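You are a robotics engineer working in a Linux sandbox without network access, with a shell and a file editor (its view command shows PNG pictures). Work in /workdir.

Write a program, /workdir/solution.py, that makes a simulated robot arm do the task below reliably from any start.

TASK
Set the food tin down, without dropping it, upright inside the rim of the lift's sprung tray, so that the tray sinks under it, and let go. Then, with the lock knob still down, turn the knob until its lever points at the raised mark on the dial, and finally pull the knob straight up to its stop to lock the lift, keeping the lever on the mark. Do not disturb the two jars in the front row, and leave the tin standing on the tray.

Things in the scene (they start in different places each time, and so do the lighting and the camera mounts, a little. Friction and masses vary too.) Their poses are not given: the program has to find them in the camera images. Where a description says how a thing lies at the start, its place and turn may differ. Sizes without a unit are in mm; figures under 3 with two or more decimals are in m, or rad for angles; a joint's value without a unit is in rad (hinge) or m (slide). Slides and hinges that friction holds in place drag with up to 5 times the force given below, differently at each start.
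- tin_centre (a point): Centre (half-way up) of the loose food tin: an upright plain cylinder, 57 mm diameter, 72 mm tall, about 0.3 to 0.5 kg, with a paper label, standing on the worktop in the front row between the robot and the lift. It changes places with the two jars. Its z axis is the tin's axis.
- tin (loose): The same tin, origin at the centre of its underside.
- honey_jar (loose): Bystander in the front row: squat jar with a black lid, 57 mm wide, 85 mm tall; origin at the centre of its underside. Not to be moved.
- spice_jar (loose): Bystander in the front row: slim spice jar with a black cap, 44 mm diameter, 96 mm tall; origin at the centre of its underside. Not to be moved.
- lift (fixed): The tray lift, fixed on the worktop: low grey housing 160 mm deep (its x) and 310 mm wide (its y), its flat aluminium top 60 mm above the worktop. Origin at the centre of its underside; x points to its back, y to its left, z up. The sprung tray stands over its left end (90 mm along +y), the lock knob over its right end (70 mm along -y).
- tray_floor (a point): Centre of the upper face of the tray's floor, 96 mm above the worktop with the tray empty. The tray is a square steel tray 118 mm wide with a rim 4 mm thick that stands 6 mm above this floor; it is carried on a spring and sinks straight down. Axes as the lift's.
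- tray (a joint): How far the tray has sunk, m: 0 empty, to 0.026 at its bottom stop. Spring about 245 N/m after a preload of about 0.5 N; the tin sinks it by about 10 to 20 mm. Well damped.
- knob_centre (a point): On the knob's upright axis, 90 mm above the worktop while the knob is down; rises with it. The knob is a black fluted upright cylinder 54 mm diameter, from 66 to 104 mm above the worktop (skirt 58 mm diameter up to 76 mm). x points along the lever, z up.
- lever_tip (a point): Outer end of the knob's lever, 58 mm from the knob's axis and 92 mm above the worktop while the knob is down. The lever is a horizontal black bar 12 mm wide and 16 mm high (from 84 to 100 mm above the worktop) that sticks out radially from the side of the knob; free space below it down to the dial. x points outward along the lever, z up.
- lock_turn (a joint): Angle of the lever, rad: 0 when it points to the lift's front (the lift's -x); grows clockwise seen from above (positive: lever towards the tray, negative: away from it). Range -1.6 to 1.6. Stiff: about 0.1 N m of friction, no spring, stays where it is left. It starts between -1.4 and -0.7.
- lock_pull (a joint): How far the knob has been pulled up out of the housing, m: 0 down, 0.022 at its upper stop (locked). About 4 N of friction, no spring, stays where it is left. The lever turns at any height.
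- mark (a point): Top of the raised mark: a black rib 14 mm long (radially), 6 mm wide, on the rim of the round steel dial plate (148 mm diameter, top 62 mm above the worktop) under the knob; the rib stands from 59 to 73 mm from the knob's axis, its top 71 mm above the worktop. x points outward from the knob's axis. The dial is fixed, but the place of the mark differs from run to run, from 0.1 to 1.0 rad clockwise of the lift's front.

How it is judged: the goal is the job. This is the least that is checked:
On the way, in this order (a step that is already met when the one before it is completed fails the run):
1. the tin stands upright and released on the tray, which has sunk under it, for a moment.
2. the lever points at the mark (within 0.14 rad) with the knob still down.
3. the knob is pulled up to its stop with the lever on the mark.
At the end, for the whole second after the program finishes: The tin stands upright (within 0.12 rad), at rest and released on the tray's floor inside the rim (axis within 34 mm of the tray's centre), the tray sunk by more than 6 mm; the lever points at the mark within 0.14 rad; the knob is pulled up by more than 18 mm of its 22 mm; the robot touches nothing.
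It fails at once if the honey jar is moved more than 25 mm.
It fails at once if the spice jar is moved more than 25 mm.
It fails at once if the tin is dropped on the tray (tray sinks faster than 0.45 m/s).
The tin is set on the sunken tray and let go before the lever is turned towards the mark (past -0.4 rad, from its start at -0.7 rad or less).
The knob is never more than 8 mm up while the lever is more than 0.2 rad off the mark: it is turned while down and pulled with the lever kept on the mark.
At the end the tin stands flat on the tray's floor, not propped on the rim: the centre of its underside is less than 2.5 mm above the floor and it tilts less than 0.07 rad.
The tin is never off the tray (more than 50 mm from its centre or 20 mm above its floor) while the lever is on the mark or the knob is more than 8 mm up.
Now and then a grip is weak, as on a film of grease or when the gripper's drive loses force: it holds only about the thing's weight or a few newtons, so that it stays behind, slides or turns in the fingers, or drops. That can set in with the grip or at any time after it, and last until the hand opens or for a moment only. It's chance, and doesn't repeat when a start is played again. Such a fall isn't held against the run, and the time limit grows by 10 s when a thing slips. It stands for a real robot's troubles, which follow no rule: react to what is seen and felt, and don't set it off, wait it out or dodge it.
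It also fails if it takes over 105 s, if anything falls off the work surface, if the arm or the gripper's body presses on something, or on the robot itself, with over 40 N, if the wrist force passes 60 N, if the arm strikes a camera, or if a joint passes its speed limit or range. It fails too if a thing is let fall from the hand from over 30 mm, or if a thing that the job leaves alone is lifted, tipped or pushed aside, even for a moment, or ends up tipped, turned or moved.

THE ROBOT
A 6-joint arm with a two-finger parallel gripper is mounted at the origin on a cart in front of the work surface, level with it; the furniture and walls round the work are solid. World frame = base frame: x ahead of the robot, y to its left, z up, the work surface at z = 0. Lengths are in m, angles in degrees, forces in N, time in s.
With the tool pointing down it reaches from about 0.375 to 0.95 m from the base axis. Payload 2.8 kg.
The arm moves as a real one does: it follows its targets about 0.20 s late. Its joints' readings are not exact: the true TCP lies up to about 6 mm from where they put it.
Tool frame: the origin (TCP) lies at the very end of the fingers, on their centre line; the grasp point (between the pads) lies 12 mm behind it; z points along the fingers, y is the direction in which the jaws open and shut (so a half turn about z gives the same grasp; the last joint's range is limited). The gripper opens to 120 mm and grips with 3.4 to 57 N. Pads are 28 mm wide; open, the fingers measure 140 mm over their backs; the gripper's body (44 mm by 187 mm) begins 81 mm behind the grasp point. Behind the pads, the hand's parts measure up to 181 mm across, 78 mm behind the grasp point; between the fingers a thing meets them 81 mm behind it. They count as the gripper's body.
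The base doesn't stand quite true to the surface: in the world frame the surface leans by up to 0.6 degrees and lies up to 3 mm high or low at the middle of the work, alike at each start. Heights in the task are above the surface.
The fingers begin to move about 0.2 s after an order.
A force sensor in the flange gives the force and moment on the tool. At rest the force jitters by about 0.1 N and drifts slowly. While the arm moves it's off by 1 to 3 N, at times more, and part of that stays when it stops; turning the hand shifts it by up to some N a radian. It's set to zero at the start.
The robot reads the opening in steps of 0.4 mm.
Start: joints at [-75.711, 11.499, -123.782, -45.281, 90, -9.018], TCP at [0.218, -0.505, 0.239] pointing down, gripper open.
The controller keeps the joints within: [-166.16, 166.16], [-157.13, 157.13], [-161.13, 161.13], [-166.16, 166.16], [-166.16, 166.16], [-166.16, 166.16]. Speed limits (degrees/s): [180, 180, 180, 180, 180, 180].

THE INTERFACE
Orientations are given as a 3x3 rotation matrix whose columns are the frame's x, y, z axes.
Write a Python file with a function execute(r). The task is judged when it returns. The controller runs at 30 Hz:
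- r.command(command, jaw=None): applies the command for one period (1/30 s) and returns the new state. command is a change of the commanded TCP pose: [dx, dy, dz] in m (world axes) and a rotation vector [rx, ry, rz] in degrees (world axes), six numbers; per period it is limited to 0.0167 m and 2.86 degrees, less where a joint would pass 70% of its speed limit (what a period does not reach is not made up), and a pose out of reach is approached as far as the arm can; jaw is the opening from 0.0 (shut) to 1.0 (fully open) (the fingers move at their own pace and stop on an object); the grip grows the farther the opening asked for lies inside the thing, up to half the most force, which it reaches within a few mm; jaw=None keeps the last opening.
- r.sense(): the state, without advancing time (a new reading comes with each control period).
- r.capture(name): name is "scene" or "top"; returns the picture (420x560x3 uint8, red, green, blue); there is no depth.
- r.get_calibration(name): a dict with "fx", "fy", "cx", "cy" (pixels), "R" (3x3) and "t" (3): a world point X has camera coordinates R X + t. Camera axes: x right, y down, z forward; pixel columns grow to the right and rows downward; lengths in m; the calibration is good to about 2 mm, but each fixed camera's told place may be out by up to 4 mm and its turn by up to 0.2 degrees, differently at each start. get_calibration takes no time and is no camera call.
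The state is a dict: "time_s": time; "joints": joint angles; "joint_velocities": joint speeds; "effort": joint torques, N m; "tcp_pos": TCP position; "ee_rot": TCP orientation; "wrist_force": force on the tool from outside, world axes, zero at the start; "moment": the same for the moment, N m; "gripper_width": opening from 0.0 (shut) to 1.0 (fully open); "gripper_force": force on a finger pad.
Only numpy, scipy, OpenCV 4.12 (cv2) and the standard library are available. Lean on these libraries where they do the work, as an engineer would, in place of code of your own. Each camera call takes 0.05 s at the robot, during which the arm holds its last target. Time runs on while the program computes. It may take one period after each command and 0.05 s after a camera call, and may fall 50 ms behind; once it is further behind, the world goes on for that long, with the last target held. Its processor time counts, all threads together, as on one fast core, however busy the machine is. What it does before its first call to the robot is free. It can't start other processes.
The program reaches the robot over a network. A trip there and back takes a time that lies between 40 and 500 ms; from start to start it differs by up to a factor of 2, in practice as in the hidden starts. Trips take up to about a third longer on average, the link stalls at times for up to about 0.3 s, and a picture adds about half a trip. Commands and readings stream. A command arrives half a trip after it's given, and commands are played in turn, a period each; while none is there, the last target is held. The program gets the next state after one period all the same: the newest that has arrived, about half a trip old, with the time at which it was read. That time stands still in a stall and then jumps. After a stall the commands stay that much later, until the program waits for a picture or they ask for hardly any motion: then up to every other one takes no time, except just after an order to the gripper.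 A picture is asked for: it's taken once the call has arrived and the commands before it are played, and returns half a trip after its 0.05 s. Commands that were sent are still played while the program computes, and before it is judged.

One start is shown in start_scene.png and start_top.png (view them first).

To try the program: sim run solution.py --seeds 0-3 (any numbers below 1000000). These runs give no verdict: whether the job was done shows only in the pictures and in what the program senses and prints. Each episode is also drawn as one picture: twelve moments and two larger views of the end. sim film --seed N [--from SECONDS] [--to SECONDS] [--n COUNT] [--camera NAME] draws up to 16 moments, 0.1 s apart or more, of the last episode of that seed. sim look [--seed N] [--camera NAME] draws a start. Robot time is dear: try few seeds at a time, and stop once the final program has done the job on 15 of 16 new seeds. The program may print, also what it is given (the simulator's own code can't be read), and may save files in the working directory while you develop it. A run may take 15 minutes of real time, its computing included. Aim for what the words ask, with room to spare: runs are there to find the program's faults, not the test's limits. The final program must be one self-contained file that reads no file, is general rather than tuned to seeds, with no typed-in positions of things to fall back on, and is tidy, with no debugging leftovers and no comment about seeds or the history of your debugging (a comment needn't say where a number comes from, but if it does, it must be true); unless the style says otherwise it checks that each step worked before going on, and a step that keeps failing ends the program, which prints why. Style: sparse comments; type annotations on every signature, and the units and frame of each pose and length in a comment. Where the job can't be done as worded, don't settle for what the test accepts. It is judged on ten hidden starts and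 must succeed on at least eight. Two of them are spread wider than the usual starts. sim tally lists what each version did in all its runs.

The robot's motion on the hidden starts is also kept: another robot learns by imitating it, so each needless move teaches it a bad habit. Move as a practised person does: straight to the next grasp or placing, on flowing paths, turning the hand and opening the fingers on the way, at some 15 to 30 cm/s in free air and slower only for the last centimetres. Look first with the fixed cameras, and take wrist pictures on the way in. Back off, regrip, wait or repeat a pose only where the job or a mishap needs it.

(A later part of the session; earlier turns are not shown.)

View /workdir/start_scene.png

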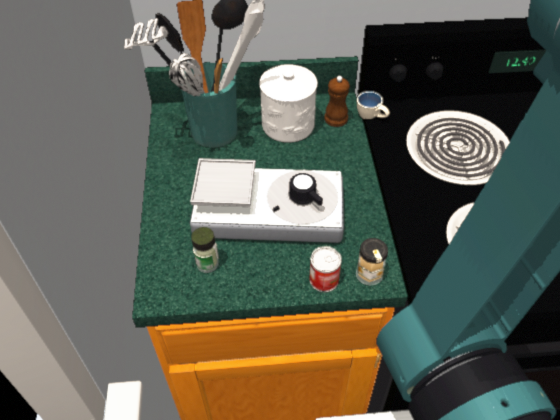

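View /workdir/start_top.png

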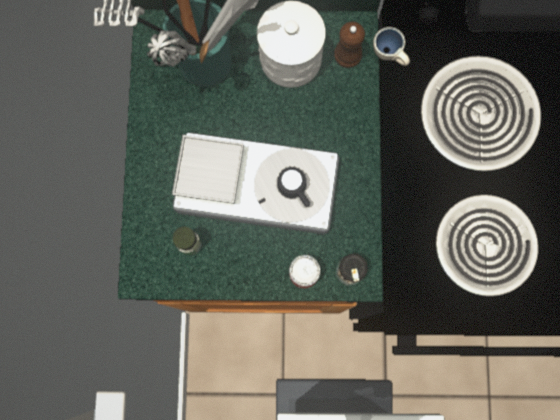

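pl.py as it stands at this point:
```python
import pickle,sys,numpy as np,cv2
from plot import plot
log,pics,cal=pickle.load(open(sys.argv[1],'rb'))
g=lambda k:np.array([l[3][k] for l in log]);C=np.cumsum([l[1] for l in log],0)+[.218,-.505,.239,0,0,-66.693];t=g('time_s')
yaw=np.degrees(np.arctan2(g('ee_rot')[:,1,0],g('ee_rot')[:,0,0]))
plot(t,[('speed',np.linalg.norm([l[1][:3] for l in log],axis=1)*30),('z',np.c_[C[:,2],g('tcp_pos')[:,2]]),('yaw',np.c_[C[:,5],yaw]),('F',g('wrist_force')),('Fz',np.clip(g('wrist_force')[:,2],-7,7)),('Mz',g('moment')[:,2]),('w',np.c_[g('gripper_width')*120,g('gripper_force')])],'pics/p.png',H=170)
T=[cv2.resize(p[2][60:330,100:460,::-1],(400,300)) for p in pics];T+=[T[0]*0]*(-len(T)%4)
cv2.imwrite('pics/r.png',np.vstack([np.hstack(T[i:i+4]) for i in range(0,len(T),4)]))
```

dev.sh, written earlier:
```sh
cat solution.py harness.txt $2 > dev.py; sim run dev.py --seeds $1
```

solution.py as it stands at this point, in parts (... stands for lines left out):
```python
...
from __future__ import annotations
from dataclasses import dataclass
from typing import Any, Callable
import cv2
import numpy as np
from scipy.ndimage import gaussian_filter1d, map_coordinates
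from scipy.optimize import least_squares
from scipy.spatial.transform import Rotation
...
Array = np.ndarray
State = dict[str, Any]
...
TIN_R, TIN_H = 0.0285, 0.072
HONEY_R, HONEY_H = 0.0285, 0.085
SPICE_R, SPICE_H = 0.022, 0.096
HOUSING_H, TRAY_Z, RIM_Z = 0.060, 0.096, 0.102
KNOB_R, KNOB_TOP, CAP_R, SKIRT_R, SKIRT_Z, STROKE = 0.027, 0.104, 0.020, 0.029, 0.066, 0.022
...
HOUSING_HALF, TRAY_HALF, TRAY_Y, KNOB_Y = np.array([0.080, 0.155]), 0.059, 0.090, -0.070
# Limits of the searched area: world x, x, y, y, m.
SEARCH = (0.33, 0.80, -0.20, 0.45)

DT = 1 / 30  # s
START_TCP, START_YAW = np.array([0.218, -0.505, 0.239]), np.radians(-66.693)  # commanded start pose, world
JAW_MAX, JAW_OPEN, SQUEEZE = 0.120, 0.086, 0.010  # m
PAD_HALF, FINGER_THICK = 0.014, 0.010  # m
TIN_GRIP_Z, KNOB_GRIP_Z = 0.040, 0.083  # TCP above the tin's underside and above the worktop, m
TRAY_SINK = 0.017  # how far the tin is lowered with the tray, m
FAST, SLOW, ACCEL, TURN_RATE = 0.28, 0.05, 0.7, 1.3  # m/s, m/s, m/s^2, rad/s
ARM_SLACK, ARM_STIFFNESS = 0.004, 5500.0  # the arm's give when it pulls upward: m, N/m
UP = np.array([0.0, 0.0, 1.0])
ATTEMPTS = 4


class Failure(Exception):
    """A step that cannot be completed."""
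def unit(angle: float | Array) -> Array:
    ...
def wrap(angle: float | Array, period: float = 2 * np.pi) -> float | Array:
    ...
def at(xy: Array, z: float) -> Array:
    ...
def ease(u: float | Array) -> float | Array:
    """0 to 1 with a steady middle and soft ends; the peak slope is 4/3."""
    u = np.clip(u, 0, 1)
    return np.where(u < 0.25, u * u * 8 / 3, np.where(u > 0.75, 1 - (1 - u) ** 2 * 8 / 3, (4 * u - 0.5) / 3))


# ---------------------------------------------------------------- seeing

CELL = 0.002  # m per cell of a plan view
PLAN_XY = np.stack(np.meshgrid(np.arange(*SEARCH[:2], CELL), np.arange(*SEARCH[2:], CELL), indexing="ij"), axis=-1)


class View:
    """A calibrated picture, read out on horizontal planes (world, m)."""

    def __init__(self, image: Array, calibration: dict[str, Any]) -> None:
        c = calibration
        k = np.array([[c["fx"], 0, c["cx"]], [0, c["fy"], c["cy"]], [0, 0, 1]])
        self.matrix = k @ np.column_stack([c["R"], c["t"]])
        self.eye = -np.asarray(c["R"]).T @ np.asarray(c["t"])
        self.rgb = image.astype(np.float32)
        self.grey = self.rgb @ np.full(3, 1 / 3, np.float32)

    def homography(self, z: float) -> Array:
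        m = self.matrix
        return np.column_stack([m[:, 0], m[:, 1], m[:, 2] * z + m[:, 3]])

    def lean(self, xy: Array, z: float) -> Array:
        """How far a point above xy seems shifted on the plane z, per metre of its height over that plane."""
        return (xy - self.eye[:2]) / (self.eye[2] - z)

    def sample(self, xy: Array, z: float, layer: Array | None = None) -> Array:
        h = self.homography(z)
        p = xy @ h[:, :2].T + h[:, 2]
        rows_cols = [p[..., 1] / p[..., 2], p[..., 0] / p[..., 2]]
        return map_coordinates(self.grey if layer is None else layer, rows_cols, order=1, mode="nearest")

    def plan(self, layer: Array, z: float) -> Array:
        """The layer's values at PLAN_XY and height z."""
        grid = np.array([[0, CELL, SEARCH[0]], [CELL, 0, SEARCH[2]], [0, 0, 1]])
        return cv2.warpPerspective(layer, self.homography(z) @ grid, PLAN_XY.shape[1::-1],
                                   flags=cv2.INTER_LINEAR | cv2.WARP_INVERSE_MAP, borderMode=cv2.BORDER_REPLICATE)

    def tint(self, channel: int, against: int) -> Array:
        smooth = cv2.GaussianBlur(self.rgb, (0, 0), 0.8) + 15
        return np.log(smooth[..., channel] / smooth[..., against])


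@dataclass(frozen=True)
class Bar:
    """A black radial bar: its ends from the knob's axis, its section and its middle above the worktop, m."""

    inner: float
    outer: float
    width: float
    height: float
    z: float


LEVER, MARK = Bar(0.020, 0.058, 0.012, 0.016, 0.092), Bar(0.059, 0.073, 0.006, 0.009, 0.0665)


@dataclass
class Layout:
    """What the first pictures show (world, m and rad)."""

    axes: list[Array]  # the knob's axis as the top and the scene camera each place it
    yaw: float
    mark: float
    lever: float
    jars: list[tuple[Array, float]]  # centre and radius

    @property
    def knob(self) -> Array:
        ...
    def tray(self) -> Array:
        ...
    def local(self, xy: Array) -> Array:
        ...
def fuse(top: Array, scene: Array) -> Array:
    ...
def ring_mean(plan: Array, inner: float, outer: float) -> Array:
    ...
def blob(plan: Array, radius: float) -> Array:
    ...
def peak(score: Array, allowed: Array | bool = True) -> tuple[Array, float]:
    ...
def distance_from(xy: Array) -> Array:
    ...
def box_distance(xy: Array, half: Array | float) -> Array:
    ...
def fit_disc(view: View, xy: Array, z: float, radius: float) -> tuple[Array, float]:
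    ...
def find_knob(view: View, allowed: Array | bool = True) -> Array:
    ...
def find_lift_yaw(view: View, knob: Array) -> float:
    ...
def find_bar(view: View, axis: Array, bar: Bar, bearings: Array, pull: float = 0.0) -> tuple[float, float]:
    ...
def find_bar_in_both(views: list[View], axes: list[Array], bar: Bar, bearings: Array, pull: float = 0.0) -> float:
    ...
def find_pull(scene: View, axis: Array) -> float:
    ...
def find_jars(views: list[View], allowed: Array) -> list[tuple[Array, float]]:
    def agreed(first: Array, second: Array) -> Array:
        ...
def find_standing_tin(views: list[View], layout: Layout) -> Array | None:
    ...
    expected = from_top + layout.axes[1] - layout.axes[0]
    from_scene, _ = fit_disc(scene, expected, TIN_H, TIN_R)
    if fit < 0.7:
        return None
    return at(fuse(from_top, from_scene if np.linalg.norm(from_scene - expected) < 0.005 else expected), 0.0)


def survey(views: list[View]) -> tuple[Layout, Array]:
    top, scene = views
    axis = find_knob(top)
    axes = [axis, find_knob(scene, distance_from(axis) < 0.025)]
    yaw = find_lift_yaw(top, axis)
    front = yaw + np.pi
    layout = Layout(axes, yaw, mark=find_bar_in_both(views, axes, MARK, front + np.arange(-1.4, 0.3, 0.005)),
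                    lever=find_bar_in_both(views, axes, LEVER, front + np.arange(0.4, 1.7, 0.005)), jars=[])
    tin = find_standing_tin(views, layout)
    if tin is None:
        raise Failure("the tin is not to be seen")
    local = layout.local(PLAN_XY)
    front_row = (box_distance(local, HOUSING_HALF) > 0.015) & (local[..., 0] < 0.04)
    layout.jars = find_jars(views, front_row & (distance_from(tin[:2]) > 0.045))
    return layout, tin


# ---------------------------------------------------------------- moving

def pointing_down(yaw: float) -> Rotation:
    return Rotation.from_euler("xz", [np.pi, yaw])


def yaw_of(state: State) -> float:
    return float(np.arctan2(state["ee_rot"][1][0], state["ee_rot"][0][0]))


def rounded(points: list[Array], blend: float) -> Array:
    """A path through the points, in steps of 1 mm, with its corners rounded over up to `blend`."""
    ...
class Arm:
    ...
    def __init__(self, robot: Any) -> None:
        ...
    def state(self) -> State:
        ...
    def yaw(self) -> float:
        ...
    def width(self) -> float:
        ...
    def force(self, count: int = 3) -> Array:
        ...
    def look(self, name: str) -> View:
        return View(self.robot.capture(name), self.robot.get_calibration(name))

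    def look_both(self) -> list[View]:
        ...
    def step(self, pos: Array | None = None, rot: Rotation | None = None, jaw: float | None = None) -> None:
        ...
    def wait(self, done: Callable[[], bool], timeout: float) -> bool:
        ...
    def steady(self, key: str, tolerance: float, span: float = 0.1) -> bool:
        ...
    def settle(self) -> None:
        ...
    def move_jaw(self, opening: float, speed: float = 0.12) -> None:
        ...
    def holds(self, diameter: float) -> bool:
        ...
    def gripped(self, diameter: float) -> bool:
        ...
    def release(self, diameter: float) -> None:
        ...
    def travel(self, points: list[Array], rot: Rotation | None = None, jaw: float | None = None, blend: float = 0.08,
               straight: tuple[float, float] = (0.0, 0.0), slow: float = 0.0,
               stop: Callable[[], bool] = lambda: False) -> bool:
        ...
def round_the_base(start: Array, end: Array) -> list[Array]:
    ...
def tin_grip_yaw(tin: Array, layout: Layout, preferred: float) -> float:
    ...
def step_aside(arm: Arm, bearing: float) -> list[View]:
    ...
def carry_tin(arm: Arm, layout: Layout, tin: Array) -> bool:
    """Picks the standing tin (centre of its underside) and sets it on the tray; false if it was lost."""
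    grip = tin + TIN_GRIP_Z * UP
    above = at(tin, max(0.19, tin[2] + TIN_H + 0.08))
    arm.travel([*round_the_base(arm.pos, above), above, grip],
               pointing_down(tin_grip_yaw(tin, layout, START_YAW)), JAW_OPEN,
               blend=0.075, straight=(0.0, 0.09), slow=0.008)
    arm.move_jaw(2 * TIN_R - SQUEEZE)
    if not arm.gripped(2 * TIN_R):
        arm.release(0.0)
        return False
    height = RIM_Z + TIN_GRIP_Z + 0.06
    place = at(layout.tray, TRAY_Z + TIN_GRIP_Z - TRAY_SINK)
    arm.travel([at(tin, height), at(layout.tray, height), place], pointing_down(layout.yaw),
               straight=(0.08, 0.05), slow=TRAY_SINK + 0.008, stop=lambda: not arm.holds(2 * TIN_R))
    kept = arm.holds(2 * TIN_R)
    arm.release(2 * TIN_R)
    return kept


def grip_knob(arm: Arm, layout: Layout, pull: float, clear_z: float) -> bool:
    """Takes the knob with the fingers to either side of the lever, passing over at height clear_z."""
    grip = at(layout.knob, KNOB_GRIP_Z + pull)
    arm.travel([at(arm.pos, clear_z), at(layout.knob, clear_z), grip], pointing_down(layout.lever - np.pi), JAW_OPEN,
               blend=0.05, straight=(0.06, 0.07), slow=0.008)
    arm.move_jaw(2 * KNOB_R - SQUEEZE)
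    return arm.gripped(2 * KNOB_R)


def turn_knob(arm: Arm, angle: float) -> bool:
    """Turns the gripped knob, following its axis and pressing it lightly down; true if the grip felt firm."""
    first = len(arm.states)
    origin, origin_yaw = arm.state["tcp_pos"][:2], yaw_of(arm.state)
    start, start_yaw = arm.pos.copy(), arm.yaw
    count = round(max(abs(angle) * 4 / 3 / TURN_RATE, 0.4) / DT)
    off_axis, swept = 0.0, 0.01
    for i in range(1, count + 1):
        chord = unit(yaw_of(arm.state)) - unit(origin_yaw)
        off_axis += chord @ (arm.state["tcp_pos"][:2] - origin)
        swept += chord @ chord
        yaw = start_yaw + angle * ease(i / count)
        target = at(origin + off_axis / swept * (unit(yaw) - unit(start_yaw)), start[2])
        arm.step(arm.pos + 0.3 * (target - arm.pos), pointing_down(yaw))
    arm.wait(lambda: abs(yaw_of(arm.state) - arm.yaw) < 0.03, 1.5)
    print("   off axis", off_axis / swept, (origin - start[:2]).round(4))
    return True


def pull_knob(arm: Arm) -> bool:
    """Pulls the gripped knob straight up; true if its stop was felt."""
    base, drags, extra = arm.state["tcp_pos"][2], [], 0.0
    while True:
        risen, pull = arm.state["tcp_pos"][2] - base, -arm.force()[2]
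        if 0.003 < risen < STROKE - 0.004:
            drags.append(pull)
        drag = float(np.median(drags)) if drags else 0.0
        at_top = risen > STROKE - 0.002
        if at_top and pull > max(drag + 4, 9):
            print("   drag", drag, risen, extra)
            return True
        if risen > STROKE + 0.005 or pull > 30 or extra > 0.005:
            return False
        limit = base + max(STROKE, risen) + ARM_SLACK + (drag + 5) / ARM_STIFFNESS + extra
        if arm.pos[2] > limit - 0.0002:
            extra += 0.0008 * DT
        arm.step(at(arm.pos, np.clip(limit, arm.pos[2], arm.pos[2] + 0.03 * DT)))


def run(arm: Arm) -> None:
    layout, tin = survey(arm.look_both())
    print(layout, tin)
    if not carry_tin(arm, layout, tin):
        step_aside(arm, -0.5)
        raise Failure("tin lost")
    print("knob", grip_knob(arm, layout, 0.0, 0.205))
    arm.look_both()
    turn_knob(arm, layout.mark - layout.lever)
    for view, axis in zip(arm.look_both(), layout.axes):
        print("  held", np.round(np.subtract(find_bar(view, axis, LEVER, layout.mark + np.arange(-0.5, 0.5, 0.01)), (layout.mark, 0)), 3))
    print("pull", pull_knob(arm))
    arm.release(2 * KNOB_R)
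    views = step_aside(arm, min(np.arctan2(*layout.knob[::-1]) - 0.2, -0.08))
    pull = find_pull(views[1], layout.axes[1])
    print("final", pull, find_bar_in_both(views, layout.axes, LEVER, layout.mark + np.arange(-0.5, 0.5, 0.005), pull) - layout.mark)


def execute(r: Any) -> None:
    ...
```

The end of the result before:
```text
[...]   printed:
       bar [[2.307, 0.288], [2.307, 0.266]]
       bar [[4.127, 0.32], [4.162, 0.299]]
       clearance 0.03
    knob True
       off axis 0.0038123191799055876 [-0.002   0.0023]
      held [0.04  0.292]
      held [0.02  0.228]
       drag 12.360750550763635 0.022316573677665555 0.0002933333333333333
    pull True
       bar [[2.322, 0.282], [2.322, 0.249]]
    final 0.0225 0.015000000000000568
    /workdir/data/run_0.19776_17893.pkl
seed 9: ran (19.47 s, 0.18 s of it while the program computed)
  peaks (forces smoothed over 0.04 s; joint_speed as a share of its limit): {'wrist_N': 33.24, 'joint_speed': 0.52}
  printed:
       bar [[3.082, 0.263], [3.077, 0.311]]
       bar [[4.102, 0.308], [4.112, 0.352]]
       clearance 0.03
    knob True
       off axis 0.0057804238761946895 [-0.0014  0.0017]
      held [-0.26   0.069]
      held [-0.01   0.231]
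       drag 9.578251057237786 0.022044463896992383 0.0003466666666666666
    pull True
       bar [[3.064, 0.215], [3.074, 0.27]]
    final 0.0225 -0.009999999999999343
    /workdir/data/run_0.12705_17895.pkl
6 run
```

```bash
cd /workdir; python3 - <<'E'
s=open('harness.txt').read()
l='    cal = {n: r.get_calibration(n) for n in ("top", "scene")}\n'
s=s.replace(l,'').replace("    class P:",l+"    class P:").replace("print(traceback.format_exc())","print(traceback.format_exc()[-300:])")
open('harness.txt','w').write(s)
E
python3 pl.py data/run_0.13928_17883.pkl; sim film --seed 6 --from 9.3 --to 10.84 --n 12; ls pics
```

View /workdir/pics/p.png

View /workdir/pics/r.png

```text
picture: /workdir/pics/part_0_6.png
all_scene.png
all_top.png
c.png
film_25_3.png
film_27_1.png
film_27_4.png
film_33_4.png
film_33_5.png
film_33_6.png
film_33_7.png
film_33_8.png
film_33_9.png
look_1.png
look_2.png
p.png
part_0_6.png
r.png
```

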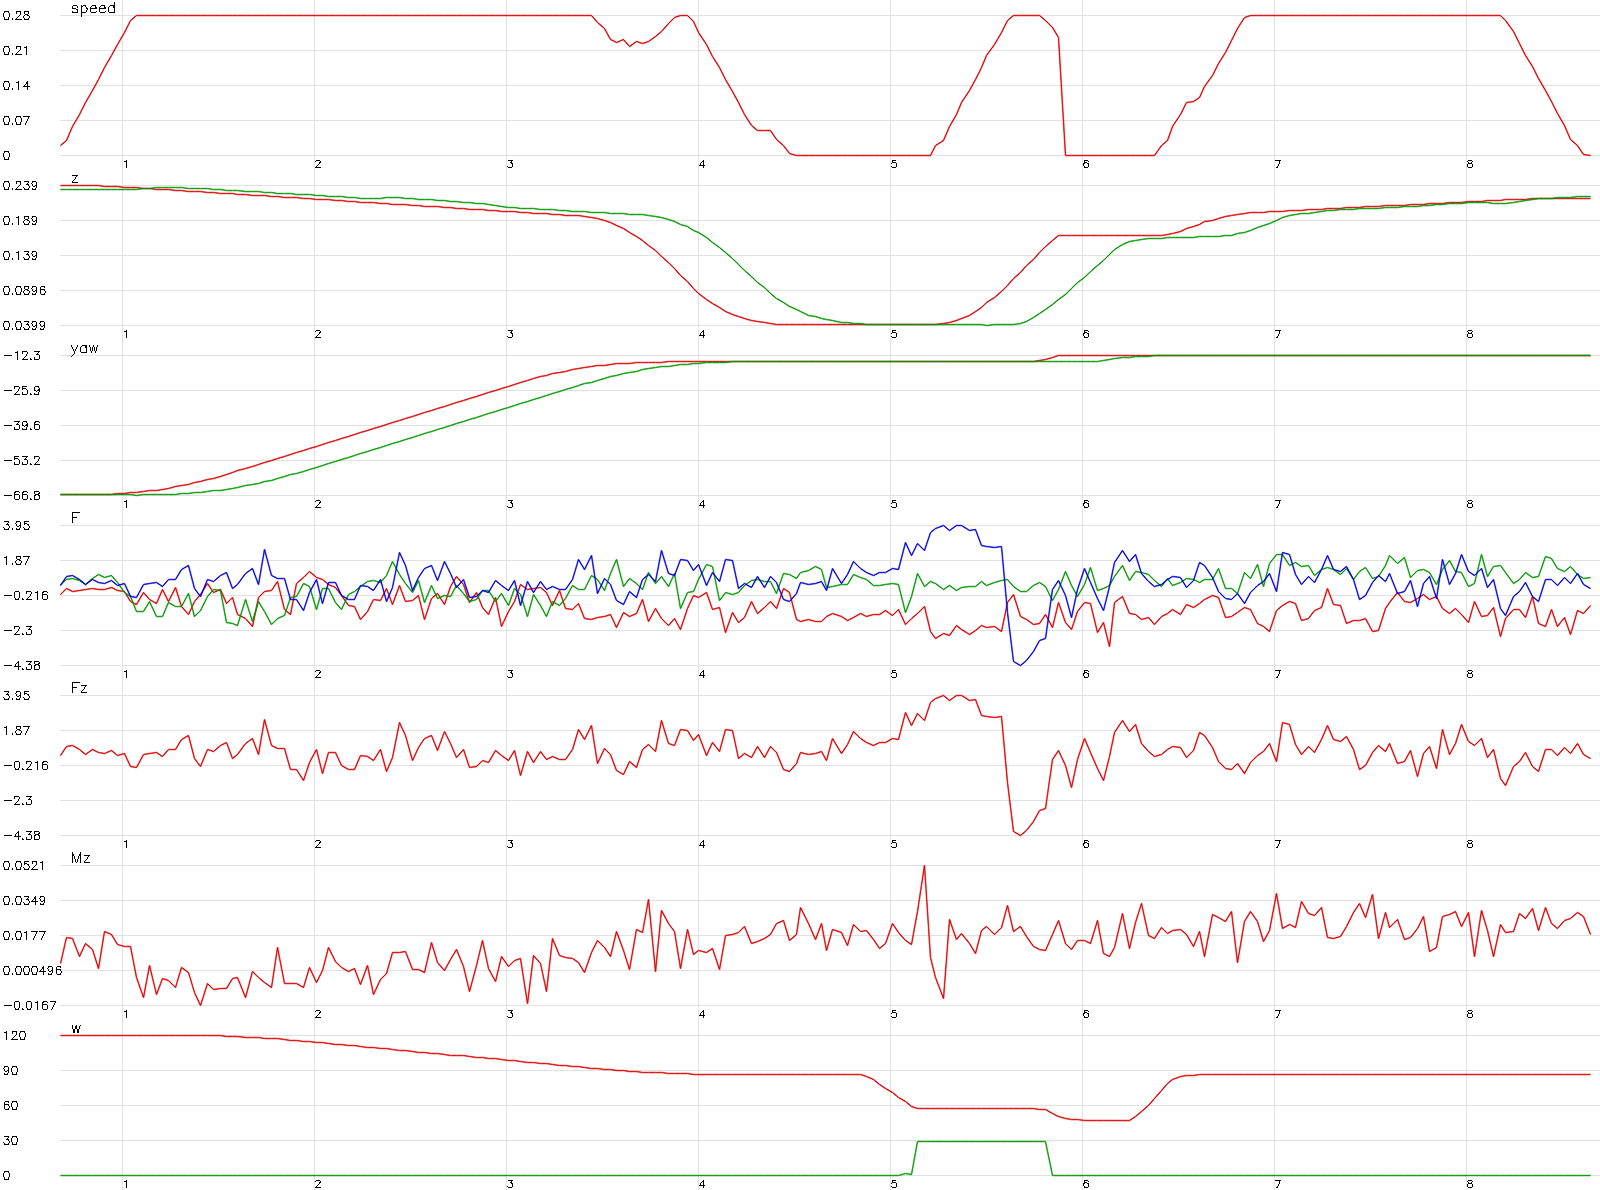

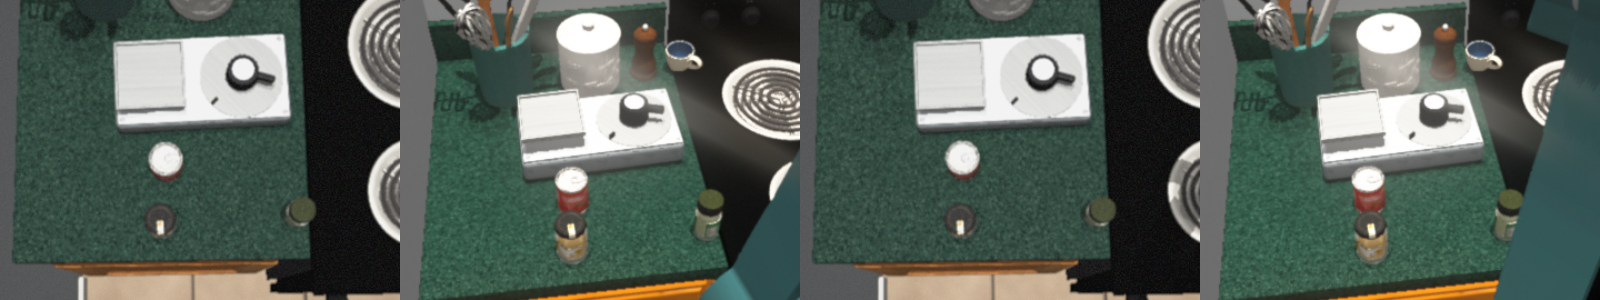

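View /workdir/pics/part_0_6.png

```bash
cd /workdir; cat > kn.py <<'E'
import pickle,sys,numpy as np
np.set_printoptions(linewidth=200,suppress=True)
for f in sys.argv[1:]:
  log,pics,cal=pickle.load(open(f,'rb'));C=np.cumsum([l[1] for l in log],0)+[.218,-.505,.239,0,0,-66.693]
  print(f)
  idx=[i for i,l in enumerate(log) if 'grip_knob' in l[0] and 'travel' not in l[0]]
  idx+=[i for i,l in enumerate(log) if ('turn_knob' in l[0] or 'pull_knob' in l[0]) and i%8==0]
  for i in idx[6:]:
    s=log[i][3];print(log[i][0][:2],round(s['time_s'],2),np.round((s['tcp_pos']-C[i,:3])*1000,1),np.round(s['wrist_force'],1),round(s['moment'][2],2),round(s['gripper_width']*120,1),round(s['gripper_force'],1))
E
python3 kn.py data/run_0.19776_17893.pkl data/run_0.17122_17888.pkl
```

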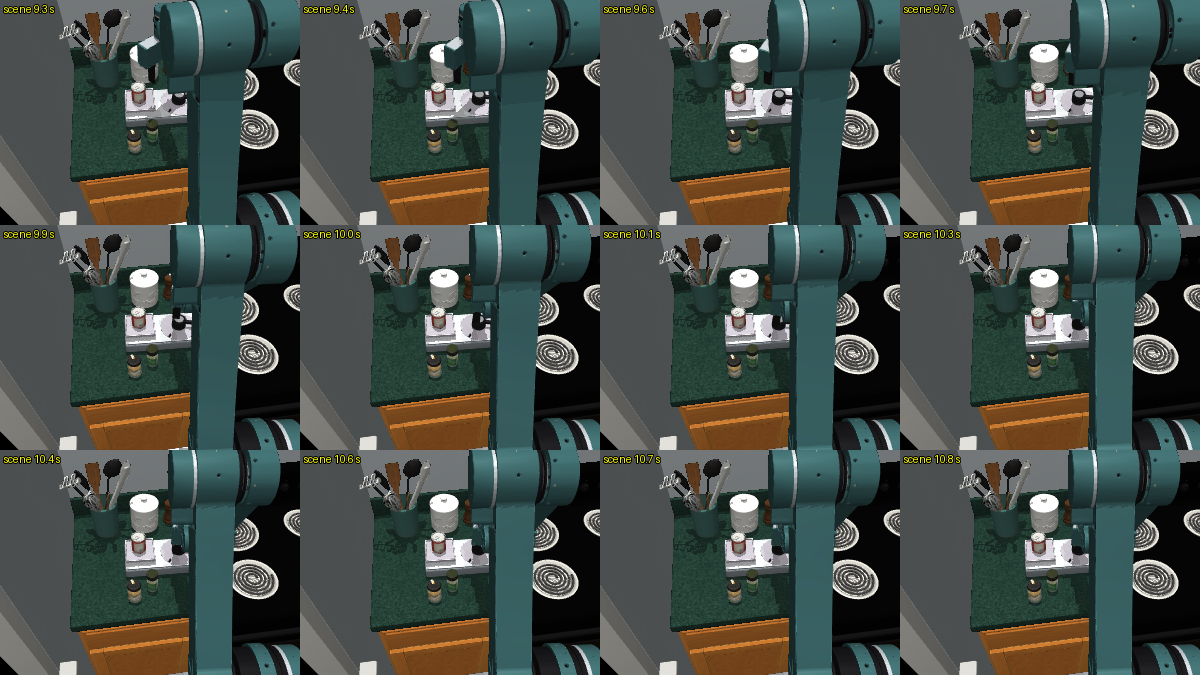

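```text
data/run_0.19776_17893.pkl
['move_jaw', 'grip_knob'] 10.15 [ 0.2  4.3 26.1] [ 6.4  3.3 -0. ] -0.01 86.0 0.0
['move_jaw', 'grip_knob'] 10.2 [ 0.   4.2 19.6] [6.6 3.1 0.5] -0.02 86.0 0.0
['move_jaw', 'grip_knob'] 10.23 [ 0.1  4.2 16.2] [6.1 3.4 0.2] -0.02 86.0 0.0
['move_jaw', 'grip_knob'] 10.25 [ 0.2  4.2 14.7] [7.  3.8 1.6] -0.02 86.0 0.0
['wait', 'gripped'] 10.29 [ 0.6  3.7 11.5] [5.7 4.2 1.4] -0.02 86.0 0.0
['wait', 'gripped'] 10.33 [0.6 3.1 8.6] [ 6.1  3.1 -0.1] -0.01 86.0 0.0
['wait', 'gripped'] 10.36 [0.5 2.8 6.9] [5.5 3.6 0.2] -0.02 86.0 0.0
['wait', 'gripped'] 10.39 [0.3 2.4 5.1] [6.3 4.3 0. ] -0.01 86.0 0.0
['wait', 'gripped'] 10.43 [0.1 1.9 3.4] [5.9 3.8 1. ] -0.02 86.0 0.0
['wait', 'gripped'] 10.47 [0.1 1.5 2.5] [6.2 3.8 0.2] -0.02 86.0 0.0
['wait', 'gripped'] 10.5 [0.1 1.2 2. ] [5.9 3.6 0.4] -0.02 84.8 0.0
['wait', 'gripped'] 10.53 [0.2 0.9 1.6] [6.1 3.5 0.5] -0.01 82.2 0.0
['wait', 'gripped'] 10.56 [0.2 0.7 1.3] [5.8 3.3 0.7] -0.01 80.0 0.0
['wait', 'gripped'] 10.6 [0.2 0.5 1. ] [6.3 3.6 1.1] -0.03 75.1 0.0
['wait', 'gripped'] 10.63 [0.1 0.3 0.8] [6.1 3.9 1.3] -0.02 71.0 0.0
['wait', 'gripped'] 10.67 [0.1 0.2 0.6] [6.1 3.9 1.5] -0.03 66.9 0.0
['wait', 'gripped'] 10.7 [0.  0.2 0.4] [6.  3.7 1. ] -0.02 62.8 0.0
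['wait', 'gripped'] 10.73 [-0.2  0.8  0.2] [-4.6  6.9 13.9] 0.08 58.7 6.5
['wait', 'gripped'] 10.76 [-1.4  1.7 -0.2] [-10.1   6.9  15.8] 0.06 55.7 7.8
['wait', 'gripped'] 10.8 [-2.1  2.4 -0.5] [-10.8   8.7  19.1] 0.07 53.4 28.5
['wait', 'gripped'] 10.83 [-2.1  2.3 -0.4] [-11.4   8.2  20. ] 0.12 53.4 28.5
['wait', 'gripped'] 10.87 [-2.   2.3 -0.5] [-11.7   8.   20. ] 0.12 53.4 28.5
['turn_knob', 'run'] 11.92 [-0.4  0.4 -0.5] [-11.2   8.3  18.9] 0.1 53.4 28.5
['turn_knob', 'run'] 12.18 [-0.1 -0.  -0.4] [-8.5  8.  18. ] 0.2 53.4 28.5
['turn_knob', 'run'] 12.45 [-0.  -0.3 -0.4] [ 0.6  5.2 10.2] 0.36 53.4 28.5
['turn_knob', 'run'] 12.71 [-0.5  0.4 -0.3] [ 7.9  2.6 -0.2] 0.37 53.4 28.5
['turn_knob', 'run'] 12.98 [-0.6  0.8 -0.1] [12.  -1.4 -5.7] 0.36 53.4 28.5
['turn_knob', 'run'] 13.25 [-0.3  0.8 -0.2] [12.2 -3.9 -6.3] 0.36 53.4 28.5
['turn_knob', 'run'] 13.51 [-0.1  0.5 -0.2] [ 8.3 -4.7 -1.9] 0.35 53.4 28.5
['wait', 'turn_knob'] 13.78 [-0.3 -0.4 -0.3] [ 1.  -2.   4.5] 0.35 53.4 28.5
['pull_knob', 'run'] 14.75 [-0.6 -0.9 -1.3] [-4.1 -1.9  7.8] 0.35 53.4 28.5
['pull_knob', 'run'] 15.08 [-0.6 -0.9 -9.3] [-4.  -2.3  8.1] 0.35 53.4 28.5
['pull_knob', 'run'] 15.36 [ -1.1  -0.6 -17.1] [  8.2  -2.5 -11.2] 0.32 53.4 28.5
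['pull_knob', 'run'] 15.62 [ -1.2  -0.5 -17.7] [ 10.   -2.7 -12.3] 0.32 53.4 28.5
['pull_knob', 'run'] 15.89 [ -1.1  -0.4 -13.4] [ 11.7  -2.9 -12.4] 0.3 53.4 28.5
['pull_knob', 'run'] 16.16 [-1.5 -0.1 -7.4] [ 19.5  -4.  -23.5] 0.23 53.4 28.5
data/run_0.17122_17888.pkl
['move_jaw', 'grip_knob'] 10.27 [0.7 3.4 9.8] [ 0.  -4.1 -0.1] 0.15 86.0 0.0
['move_jaw', 'grip_knob'] 10.3 [0.5 2.8 7.4] [ 0.3 -4.2 -0.2] 0.16 86.0 0.0
['move_jaw', 'grip_knob'] 10.33 [0.2 2.4 5.5] [-0.1 -3.8  0.9] 0.15 86.0 0.0
['move_jaw', 'grip_knob'] 10.37 [0.1 2.  4. ] [-0.1 -4.   0.4] 0.15 86.0 0.0
['wait', 'gripped'] 10.4 [0.1 1.6 3. ] [-0.2 -3.9  0.4] 0.14 86.0 0.0
['wait', 'gripped'] 10.43 [0.1 1.3 2.4] [-0.5 -3.   0.2] 0.12 85.6 0.0
['wait', 'gripped'] 10.46 [0.2 1.1 2. ] [-0.4 -3.1  0.7] 0.11 84.1 0.0
['wait', 'gripped'] 10.49 [0.2 0.9 1.6] [-0.1 -2.6  0.4] 0.1 81.1 0.0
['wait', 'gripped'] 10.53 [0.2 0.6 1.2] [ 0.3 -3.   0.4] 0.11 76.2 0.0
['wait', 'gripped'] 10.57 [0.2 0.5 1. ] [-0.  -3.5  0.9] 0.13 72.5 0.0
['wait', 'gripped'] 10.6 [0.1 0.4 0.7] [-0.1 -3.8  0.4] 0.15 68.4 0.0
['wait', 'gripped'] 10.63 [0.1 0.2 0.6] [ 0.1 -3.8  0.7] 0.13 64.3 0.0
['wait', 'gripped'] 10.67 [0.  0.2 0.4] [ 0.1 -3.7  0.5] 0.15 59.8 0.0
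['wait', 'gripped'] 10.7 [-0.   0.1  0.2] [ 0.  -4.1  1. ] 0.16 55.7 0.0
['wait', 'gripped'] 10.73 [-0.3  0.3  0.2] [-3.1 -4.2  5.2] 0.21 53.4 28.5
['wait', 'gripped'] 10.75 [-0.4  0.3  0.2] [-2.  -4.3  2.5] 0.19 53.4 28.5
['wait', 'gripped'] 10.79 [-0.3  0.4  0.2] [-3.8 -3.8  6.7] 0.16 53.4 28.5
['wait', 'gripped'] 10.83 [-0.3  0.4  0.2] [-4.3 -3.6  7. ] 0.16 53.4 28.5
['turn_knob', 'run'] 11.5 [-0.2  0.3  0.2] [-3.6 -4.1  5.2] 0.18 53.4 28.5
['turn_knob', 'run'] 11.77 [-0.   0.   0.2] [-3.6 -3.4  5.5] 0.19 53.4 28.5
['turn_knob', 'run'] 12.03 [0.1 0.  0.2] [-3.8 -4.5  6.4] 0.32 53.4 28.5
['turn_knob', 'run'] 12.29 [-0.7  0.8  0.3] [-0.5 -4.1  2.8] 0.36 53.4 28.5
['turn_knob', 'run'] 12.57 [-0.6  1.1  0.2] [ 3.  -4.1  1.4] 0.34 53.4 28.5
['turn_knob', 'run'] 12.82 [-0.2  1.2  0.3] [ 2.4 -2.8  3. ] 0.31 53.4 28.5
['turn_knob', 'run'] 13.09 [0.4 1.2 0.2] [-1.7 -2.1  7. ] 0.29 53.4 28.5
['turn_knob', 'run'] 13.37 [0.9 0.9 0.1] [-8.9 -2.7 14.4] 0.25 53.4 28.5
['turn_knob', 'run'] 13.62 [ 0.7  0.4 -0.1] [-15.3  -3.7  24. ] 0.25 53.4 28.5
['wait', 'turn_knob'] 13.9 [ 0.1 -0.  -0.1] [-17.4  -3.1  29.5] 0.23 53.4 28.6
['pull_knob', 'run'] 14.78 [-0.  -0.1 -6.2] [-18.1  -3.1  30.4] 0.25 53.4 28.6
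['pull_knob', 'run'] 15.04 [ -0.4   0.  -13.9] [-5.9 -0.5  7.7] 0.21 53.4 28.5
['pull_knob', 'run'] 15.26 [ -0.8   0.3 -18. ] [ 10.    2.2 -13.5] 0.11 53.4 28.5
['pull_knob', 'run'] 15.58 [ -0.8   0.4 -16.8] [ 10.9   2.  -13.6] 0.1 53.4 28.5
['pull_knob', 'run'] 15.85 [ -0.8   0.4 -10.5] [ 12.4   2.4 -13.6] 0.11 53.4 28.5
```

```bash
cd /workdir; cat > t7.py <<'E'
import pickle,glob,numpy as np,cv2
from solution import *
np.set_printoptions(linewidth=200,suppress=True,precision=1)
log,pics,cal,kt,kc,lev,mk=pickle.load(open('data/exp1.pkl','rb'))
rows=[]
for n in ('top','scene'):
 for h in (0.16,):
  for tag,s,im in [pics[i] for i in (0,1,3,6)]:
    v=View(im[n],cal[n]);y=yaw_of(s);ax=np.stack([unit(y),unit(y+np.pi/2)]);r=.0004
    G=np.stack(np.meshgrid(np.arange(.06,-.06,-r),np.arange(.12,-.12,-r),indexing='ij'),-1)
    o=np.dstack([v.sample(s['tcp_pos'][:2]+G@ax,s['tcp_pos'][2]+h,v.rgb[...,c]) for c in (2,1,0)]).astype(np.uint8).copy()
    cv2.rectangle(o,(300-234,150-55),(300+234,150+55),(0,0,255));rows.append(o)
cv2.imwrite('pics/r.png',np.hstack([np.vstack(rows[:4]),np.vstack(rows[4:])]))
E
python3 t7.py
```

View /workdir/pics/r.png

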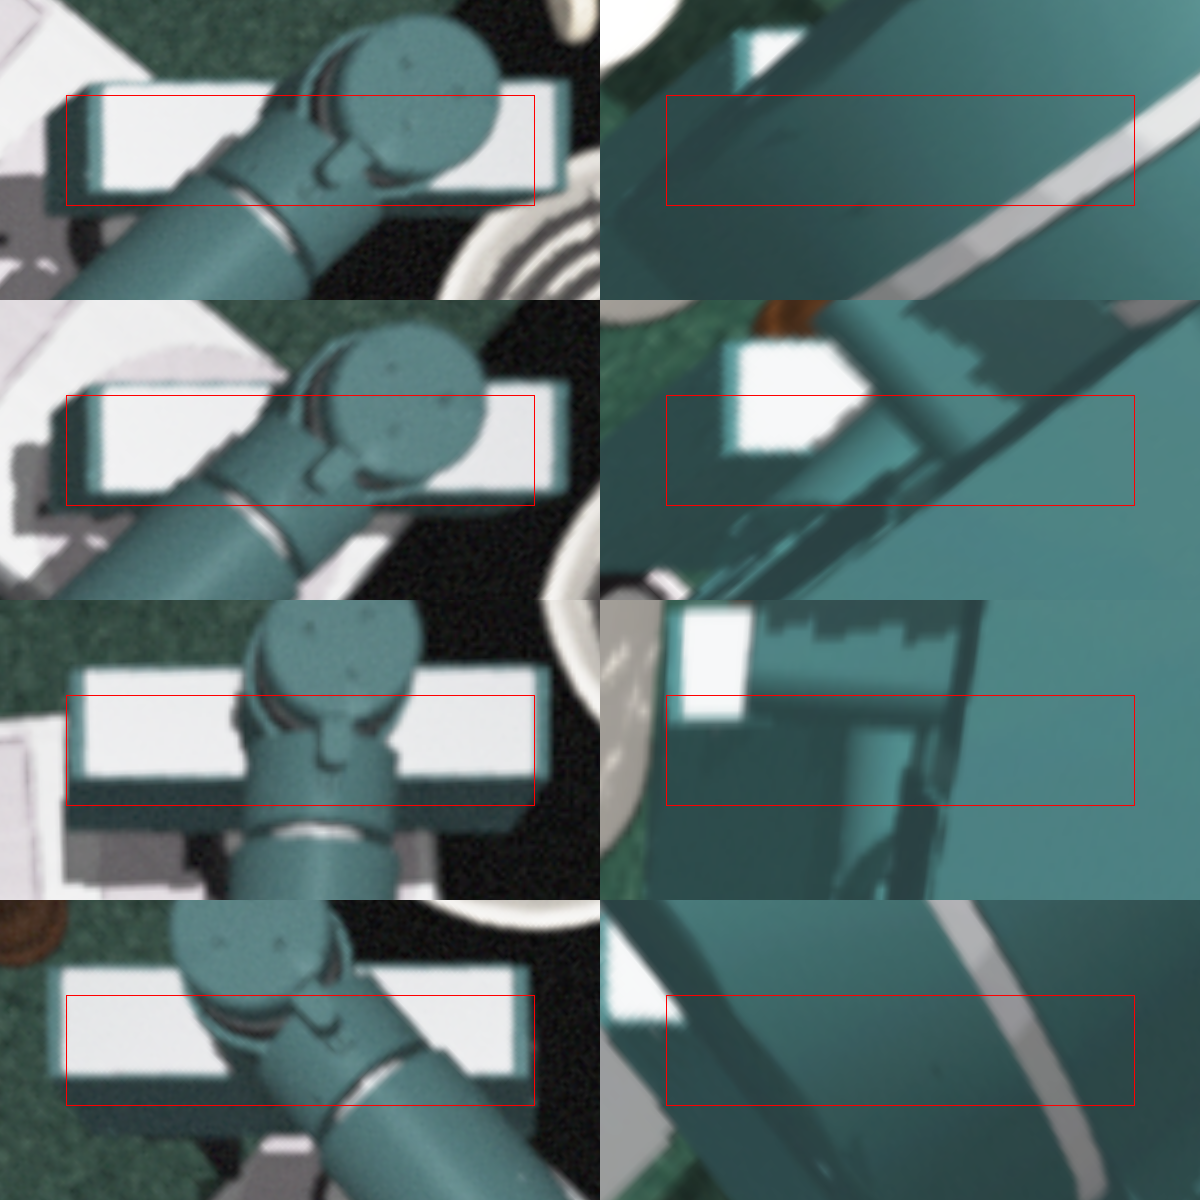

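```bash
cd /workdir; cat > t8.py <<'E'
import pickle,glob,numpy as np,cv2,io,contextlib
from solution import *
np.set_printoptions(linewidth=200,suppress=True,precision=1)
def sight(view,state,h,half=np.array([.0215,.0885])):
    centre=state['tcp_pos']-h*state['ee_rot'][:,2];y=yaw_of(state);ax=np.stack([unit(y),unit(y+np.pi/2)])
    sh=np.arange(-.016,.016,.00025);out=[]
    for k,al in ((0,np.r_[np.linspace(-.08,-.045,12),np.linspace(.045,.08,12)]),(1,np.linspace(-.012,.012,12))):
        e=[]
        for side in (-1,1):
            p=centre[:2]+(side*half[k]+sh)[:,None,None]*ax[k]+al[:,None]*ax[1-k]
            prof=view.sample(p,centre[2],view.rgb[...,0]).mean(1)
            g=-side*gaussian_filter1d(prof,4,order=1,mode='nearest')*4
            e.append(g)
        tot=np.minimum(*e);near=np.abs(sh-sh[tot.argmax()])<.003
        ee=[sh[near][g[near].argmax()] for g in e]
        out.append((np.mean(ee),ee[1]-ee[0],tot.max()))
    out=np.array(out)
    return out[:,0]@ax,out[:,1],out[:,2]
if __name__=='__main__':
 for f in sorted(glob.glob('data/run_*.pkl')):
    log,pics,cal=pickle.load(open(f,'rb'))
    S=[l[3] for l in log if 'turn_knob' in l[0]]
    if not S: continue
    with contextlib.redirect_stdout(io.StringIO()): lay,tin=survey([View(p[2],cal[p[1]]) for p in pics[:2]])
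    P=np.array([s['tcp_pos'][:2] for s in S]);Y=np.array([yaw_of(s) for s in S])
    A=np.concatenate([np.stack([np.c_[np.ones_like(Y),0*Y,np.cos(Y),-np.sin(Y)],np.c_[0*Y,np.ones_like(Y),np.sin(Y),np.cos(Y)]],1).reshape(-1,4)])
    x=np.linalg.lstsq(A,P.ravel(),rcond=None)[0];x3=np.linalg.lstsq(A[:,:3],P.ravel(),rcond=None)[0]
    print(f,'felt-fused',(x[:2]-lay.knob)*1e3,'ecc',x[2:]*1e3,'| 3par',(x3[:2]-lay.knob)*1e3,'felt-top',(x[:2]-lay.axes[0])*1e3,'felt-scene',(x[:2]-lay.axes[1])*1e3)
    for i,n,im in pics[2:]:
        if n=='top' and i<len(log):
            o,w,c=sight(View(im,cal[n]),log[i][3],.19);print('    ',log[i][0][:2],'pred-top',-o*1e3,'resid',(x[:2]-lay.axes[0]+o)*1e3,'dw',w*1e3,c)
E
python3 t8.py
```

```text
data/run_0.12705_17895.pkl felt-fused [-6.2 -3. ] ecc [ 6.5 -1.1] | 3par [-5.6 -3.8] felt-top [-8.8 -2.1] felt-scene [-1.5 -3.9]
     ['turn_knob', 'run'] pred-top [-5.8 -2.2] resid [-3.   0.2] dw [-2.3 -1.5] [10.4 27.1]
     ['pull_knob', 'run'] pred-top [-6.2 -3. ] resid [-2.6  1. ] dw [-0.5 -1.8] [39.4 28.9]
data/run_0.15725_17808.pkl felt-fused [ 0.1 -6.7] ecc [6.8 1.1] | 3par [-0.4 -6. ] felt-top [ 0.8 -8.3] felt-scene [-1.2 -5.2]
     ['turn_knob', 'run'] pred-top [ 2.1 -5.5] resid [-1.3 -2.8] dw [-3.  -2.5] [ 6.8 11.6]
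     ['pull_knob', 'run'] pred-top [ 2.  -6.2] resid [-1.1 -2.1] dw [-1.3 -2. ] [33.3 27.6]
data/run_0.17122_17888.pkl felt-fused [-2.3 -3.6] ecc [4.3 0. ] | 3par [-2.3 -3.6] felt-top [-1.4 -2.8] felt-scene [-3.9 -4.4]
     ['turn_knob', 'run'] pred-top [ 0.4 -1.3] resid [-1.8 -1.5] dw [-2.  -2.3] [18.3 24.7]
     ['pull_knob', 'run'] pred-top [ 0.5 -2.2] resid [-1.9 -0.6] dw [-2.3 -2. ] [15.7 18.4]
data/run_0.18452_17887.pkl felt-fused [ 0.6 -3.4] ecc [1.7 0.4] | 3par [ 0.6 -3.1] felt-top [ 1.6 -3. ] felt-scene [-1.2 -3.9]
     ['turn_knob', 'run'] pred-top [ 3.7 -2.1] resid [-2.1 -0.9] dw [-2.5 -2.3] [20.5 26.5]
     ['pull_knob', 'run'] pred-top [ 3.7 -3. ] resid [-2.1 -0. ] dw [-2. -2.] [18.9 27. ]
data/run_0.19776_17893.pkl felt-fused [-4.9 -0.9] ecc [ 4.  -0.4] | 3par [-4.8 -1.3] felt-top [-2.7 -0.5] felt-scene [-9.  -1.3]
     ['turn_knob', 'run'] pred-top [-0.2 -0.1] resid [-2.5 -0.4] dw [-2.  -2.3] [11.9 24.1]
     ['pull_knob', 'run'] pred-top [-0.8 -0.8] resid [-1.9  0.3] dw [-1.5 -1.8] [27.4 29.3]
```

```bash
cd /workdir; python3 - <<'E'
s=open('solution.py').read()
def rep(a,b):
    global s
    assert s.count(a)==1,a
    s=s.replace(a,b)
rep("TIN_GRIP_Z, KNOB","PLATE_HALF, PLATE_BACK = (0.0205, 0.0875), 0.183  # the hand's white back plate: tool x and y, behind the TCP, m\nTIN_GRIP_Z, KNOB")
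rep("ARM_SLACK, ARM_STIFFNESS = 0.004,","ARM_SLACK, ARM_STIFFNESS = 0.0025,")
rep("extra += 0.0008","extra += 0.001")
rep("""    jars: list[tuple[Array, float]]  # centre and radius
""","""    jars: list[tuple[Array, float]]  # centre and radius
    hand_shift: Array | None = None  # where the top camera sees the hand, less where the joints put it
""")
rep("def survey(",'''def find_hand_shift(top: View, state: State) -> Array | None:
    """How far from its reported place the hand's back plate is seen (world xy, m), if it is in clear view."""
    centre = state["tcp_pos"] - PLATE_BACK * np.asarray(state["ee_rot"])[:, 2]
    axes = unit(yaw_of(state) + np.array([0, np.pi / 2]))
    shifts, wing = np.arange(-0.018, 0.018, 0.00025), np.linspace(0.045, 0.08, 12)
    shift = np.zeros(2)
    for k, along in ((0, np.concatenate([-wing, wing])), (1, np.linspace(-0.012, 0.012, 12))):
        falls = []
        for side in (-1, 1):
            points = centre[:2] + shift + (side * PLATE_HALF[k] + shifts)[:, None, None] * axes[k]
            profile = top.sample(points + along[:, None] * axes[1 - k], centre[2], top.rgb[..., 0]).mean(axis=1)
            falls.append(-side * gaussian_filter1d(profile, 4, order=1, mode="nearest"))
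        both = np.minimum(*falls)
        print("   plate", both.max().round(1))
        if both.max() < 1.5:
            return None
        near = np.abs(shifts - shifts[both.argmax()]) < 0.003
        shift = shift + axes[k] * np.mean([shifts[near][fall[near].argmax()] for fall in falls])
    return shift


def survey(''')
rep("def pointing_down(yaw: float) -> Rotation:\n    return Rotation.from_euler(\"xz\", [np.pi, yaw])\n\n\n","def pointing_down(yaw: float) -> Rotation:\n    return Rotation.from_euler(\"xz\", [np.pi, yaw])\n\n\n")
rep("""        return View(self.robot.capture(name), self.robot.get_calibration(name))
""","""        view = View(self.robot.capture(name), self.robot.get_calibration(name))
        self.states.append(self.robot.sense())
        return view
""")
rep("""    kept = arm.holds(2 * TIN_R)
    arm.release(2 * TIN_R)
""","""    kept = arm.holds(2 * TIN_R)
    if kept:
        arm.move_jaw(JAW_OPEN, 0.2)
        layout.hand_shift = find_hand_shift(arm.look("top"), arm.state)
        print("   shift", layout.hand_shift)
    arm.release(2 * TIN_R)
""")
rep("""    grip = at(layout.knob, KNOB_GRIP_Z + pull)
    arm.travel([at(arm.pos, clear_z), at(layout.knob, clear_z), grip]""","""    knob = layout.knob if layout.hand_shift is None else layout.axes[0] - layout.hand_shift
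    grip = at(knob, KNOB_GRIP_Z + pull)
    arm.travel([at(arm.pos, clear_z), at(knob, clear_z), grip]""")
rep("""        arm.step(arm.pos + 0.3 * (target - arm.pos)""","""        target += arm.force() * YIELD
        arm.step(arm.pos + 0.3 * (target - arm.pos)""")
rep("UP = np","YIELD = 5e-5  # m/N\nUP = np")
rep("step_aside(arm, -0.5)","step_aside(arm, -0.6)")
open('solution.py','w').write(s)
E
cat > drop.txt <<'E'

import random
_st={'n':0,'at':None}
def HOOK(names,c,jaw,log):
    if 'carry_tin' in names and 'travel' in names and log and log[-1][3]['gripper_force']>5 and _st['at']!=-1:
        if _st['at'] is None:
            _st['at']=random.SystemRandom().randint(*DROP); print('drop at',_st['at'])
        _st['n']+=1
        if _st['n']>=_st['at']:
            _st['at']=-1; _st['k']=0; return c,0.5
    if _st['at']==-1 and _st['k']<4:
        _st['k']+=1
        if _st['k']==4: return c,0.39
    return c,jaw
DROP=(15,62)
E
sh dev.sh 6,23 | grep -v -e Layout -e drawn; sh dev.sh 10-15 drop.txt | grep -e seed -e drop -e data -e Stop
```

```text
seed 6: ran (20.13 s, 0.18 s of it while the program computed)
  peaks (forces smoothed over 0.04 s; joint_speed as a share of its limit): {'wrist_N': 28.84, 'joint_speed': 0.49}
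  printed:
       bar [[2.402, 0.232], [2.402, 0.246]]
       bar [[4.402, 0.24], [4.407, 0.265]]
       clearance 0.03
       plate 8.3
       plate 6.9
       shift [0.00407476 0.00156808]
    knob True
       off axis 4.604075225865582e-06 [-0.0009  0.0005]
      held [0.02  0.157]
      held [0.03  0.189]
       drag 9.903188519685449 0.02221996257905358 0.0005000000000000001
    pull True
       bar [[2.422, 0.218], [2.427, 0.244]]
    final 0.022000000000000002 0.02250000000000041
    /workdir/data/run_0.13379_18099.pkl
seed 23: ran (20.62 s, 0.18 s of it while the program computed)
  peaks (forces smoothed over 0.04 s; joint_speed as a share of its limit): {'wrist_N': 32.5, 'joint_speed': 0.52}
  printed:
       bar [[2.892, 0.259], [2.892, 0.231]]
       bar [[3.892, 0.272], [3.932, 0.197]]
       clearance 0.03
       plate 7.6
       plate 6.1
       shift [ 0.00419514 -0.0007771 ]
    knob True
       off axis 4.6678222017433845e-05 [ 0.0001 -0.0001]
      held [-0.03   0.103]
      held [-0.02   0.056]
       drag 13.540827134358963 0.02219842320029887 0.0005666666666666668
    pull True
       bar [[2.872, 0.329], [2.877, 0.215]]
    final 0.0245 -0.017499999999999627
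    /workdir/data/run_0.17259_18100.pkl
2 run
seed 10: ran (20.93 s, 0.18 s of it while the program computed)
    drop at 56
    /workdir/data/run_0.19900_18119.pkl
seed 11: ran (12.1 s, 0.18 s of it while the program computed)
    drop at 17
    Stopped: tin lost
    /workdir/data/run_0.14811_18112.pkl
seed 12: ran (12.12 s, 0.19 s of it while the program computed)
    drop at 19
    Stopped: tin lost
    /workdir/data/run_0.13973_18112.pkl
seed 13: ran (20.8 s, 0.18 s of it while the program computed)
    drop at 57
    /workdir/data/run_0.17142_18121.pkl
seed 14: ran (11.84 s, 0.17 s of it while the program computed)
    drop at 39
    Stopped: tin lost
    /workdir/data/run_0.15792_18119.pkl
seed 15: ran (10.68 s, 0.18 s of it while the program computed)
    drop at 61
    Stopped: tin lost
    /workdir/data/run_0.13128_18122.pkl
seed 10 drawn, picture: /workdir/pics/film_41_10.png
seed 11 drawn, picture: /workdir/pics/film_41_11.png
seed 12 drawn, picture: /workdir/pics/film_41_12.png
seed 13 drawn, picture: /workdir/pics/film_41_13.png
seed 14 drawn, picture: /workdir/pics/film_41_14.png
seed 15 drawn, picture: /workdir/pics/film_41_15.png
```

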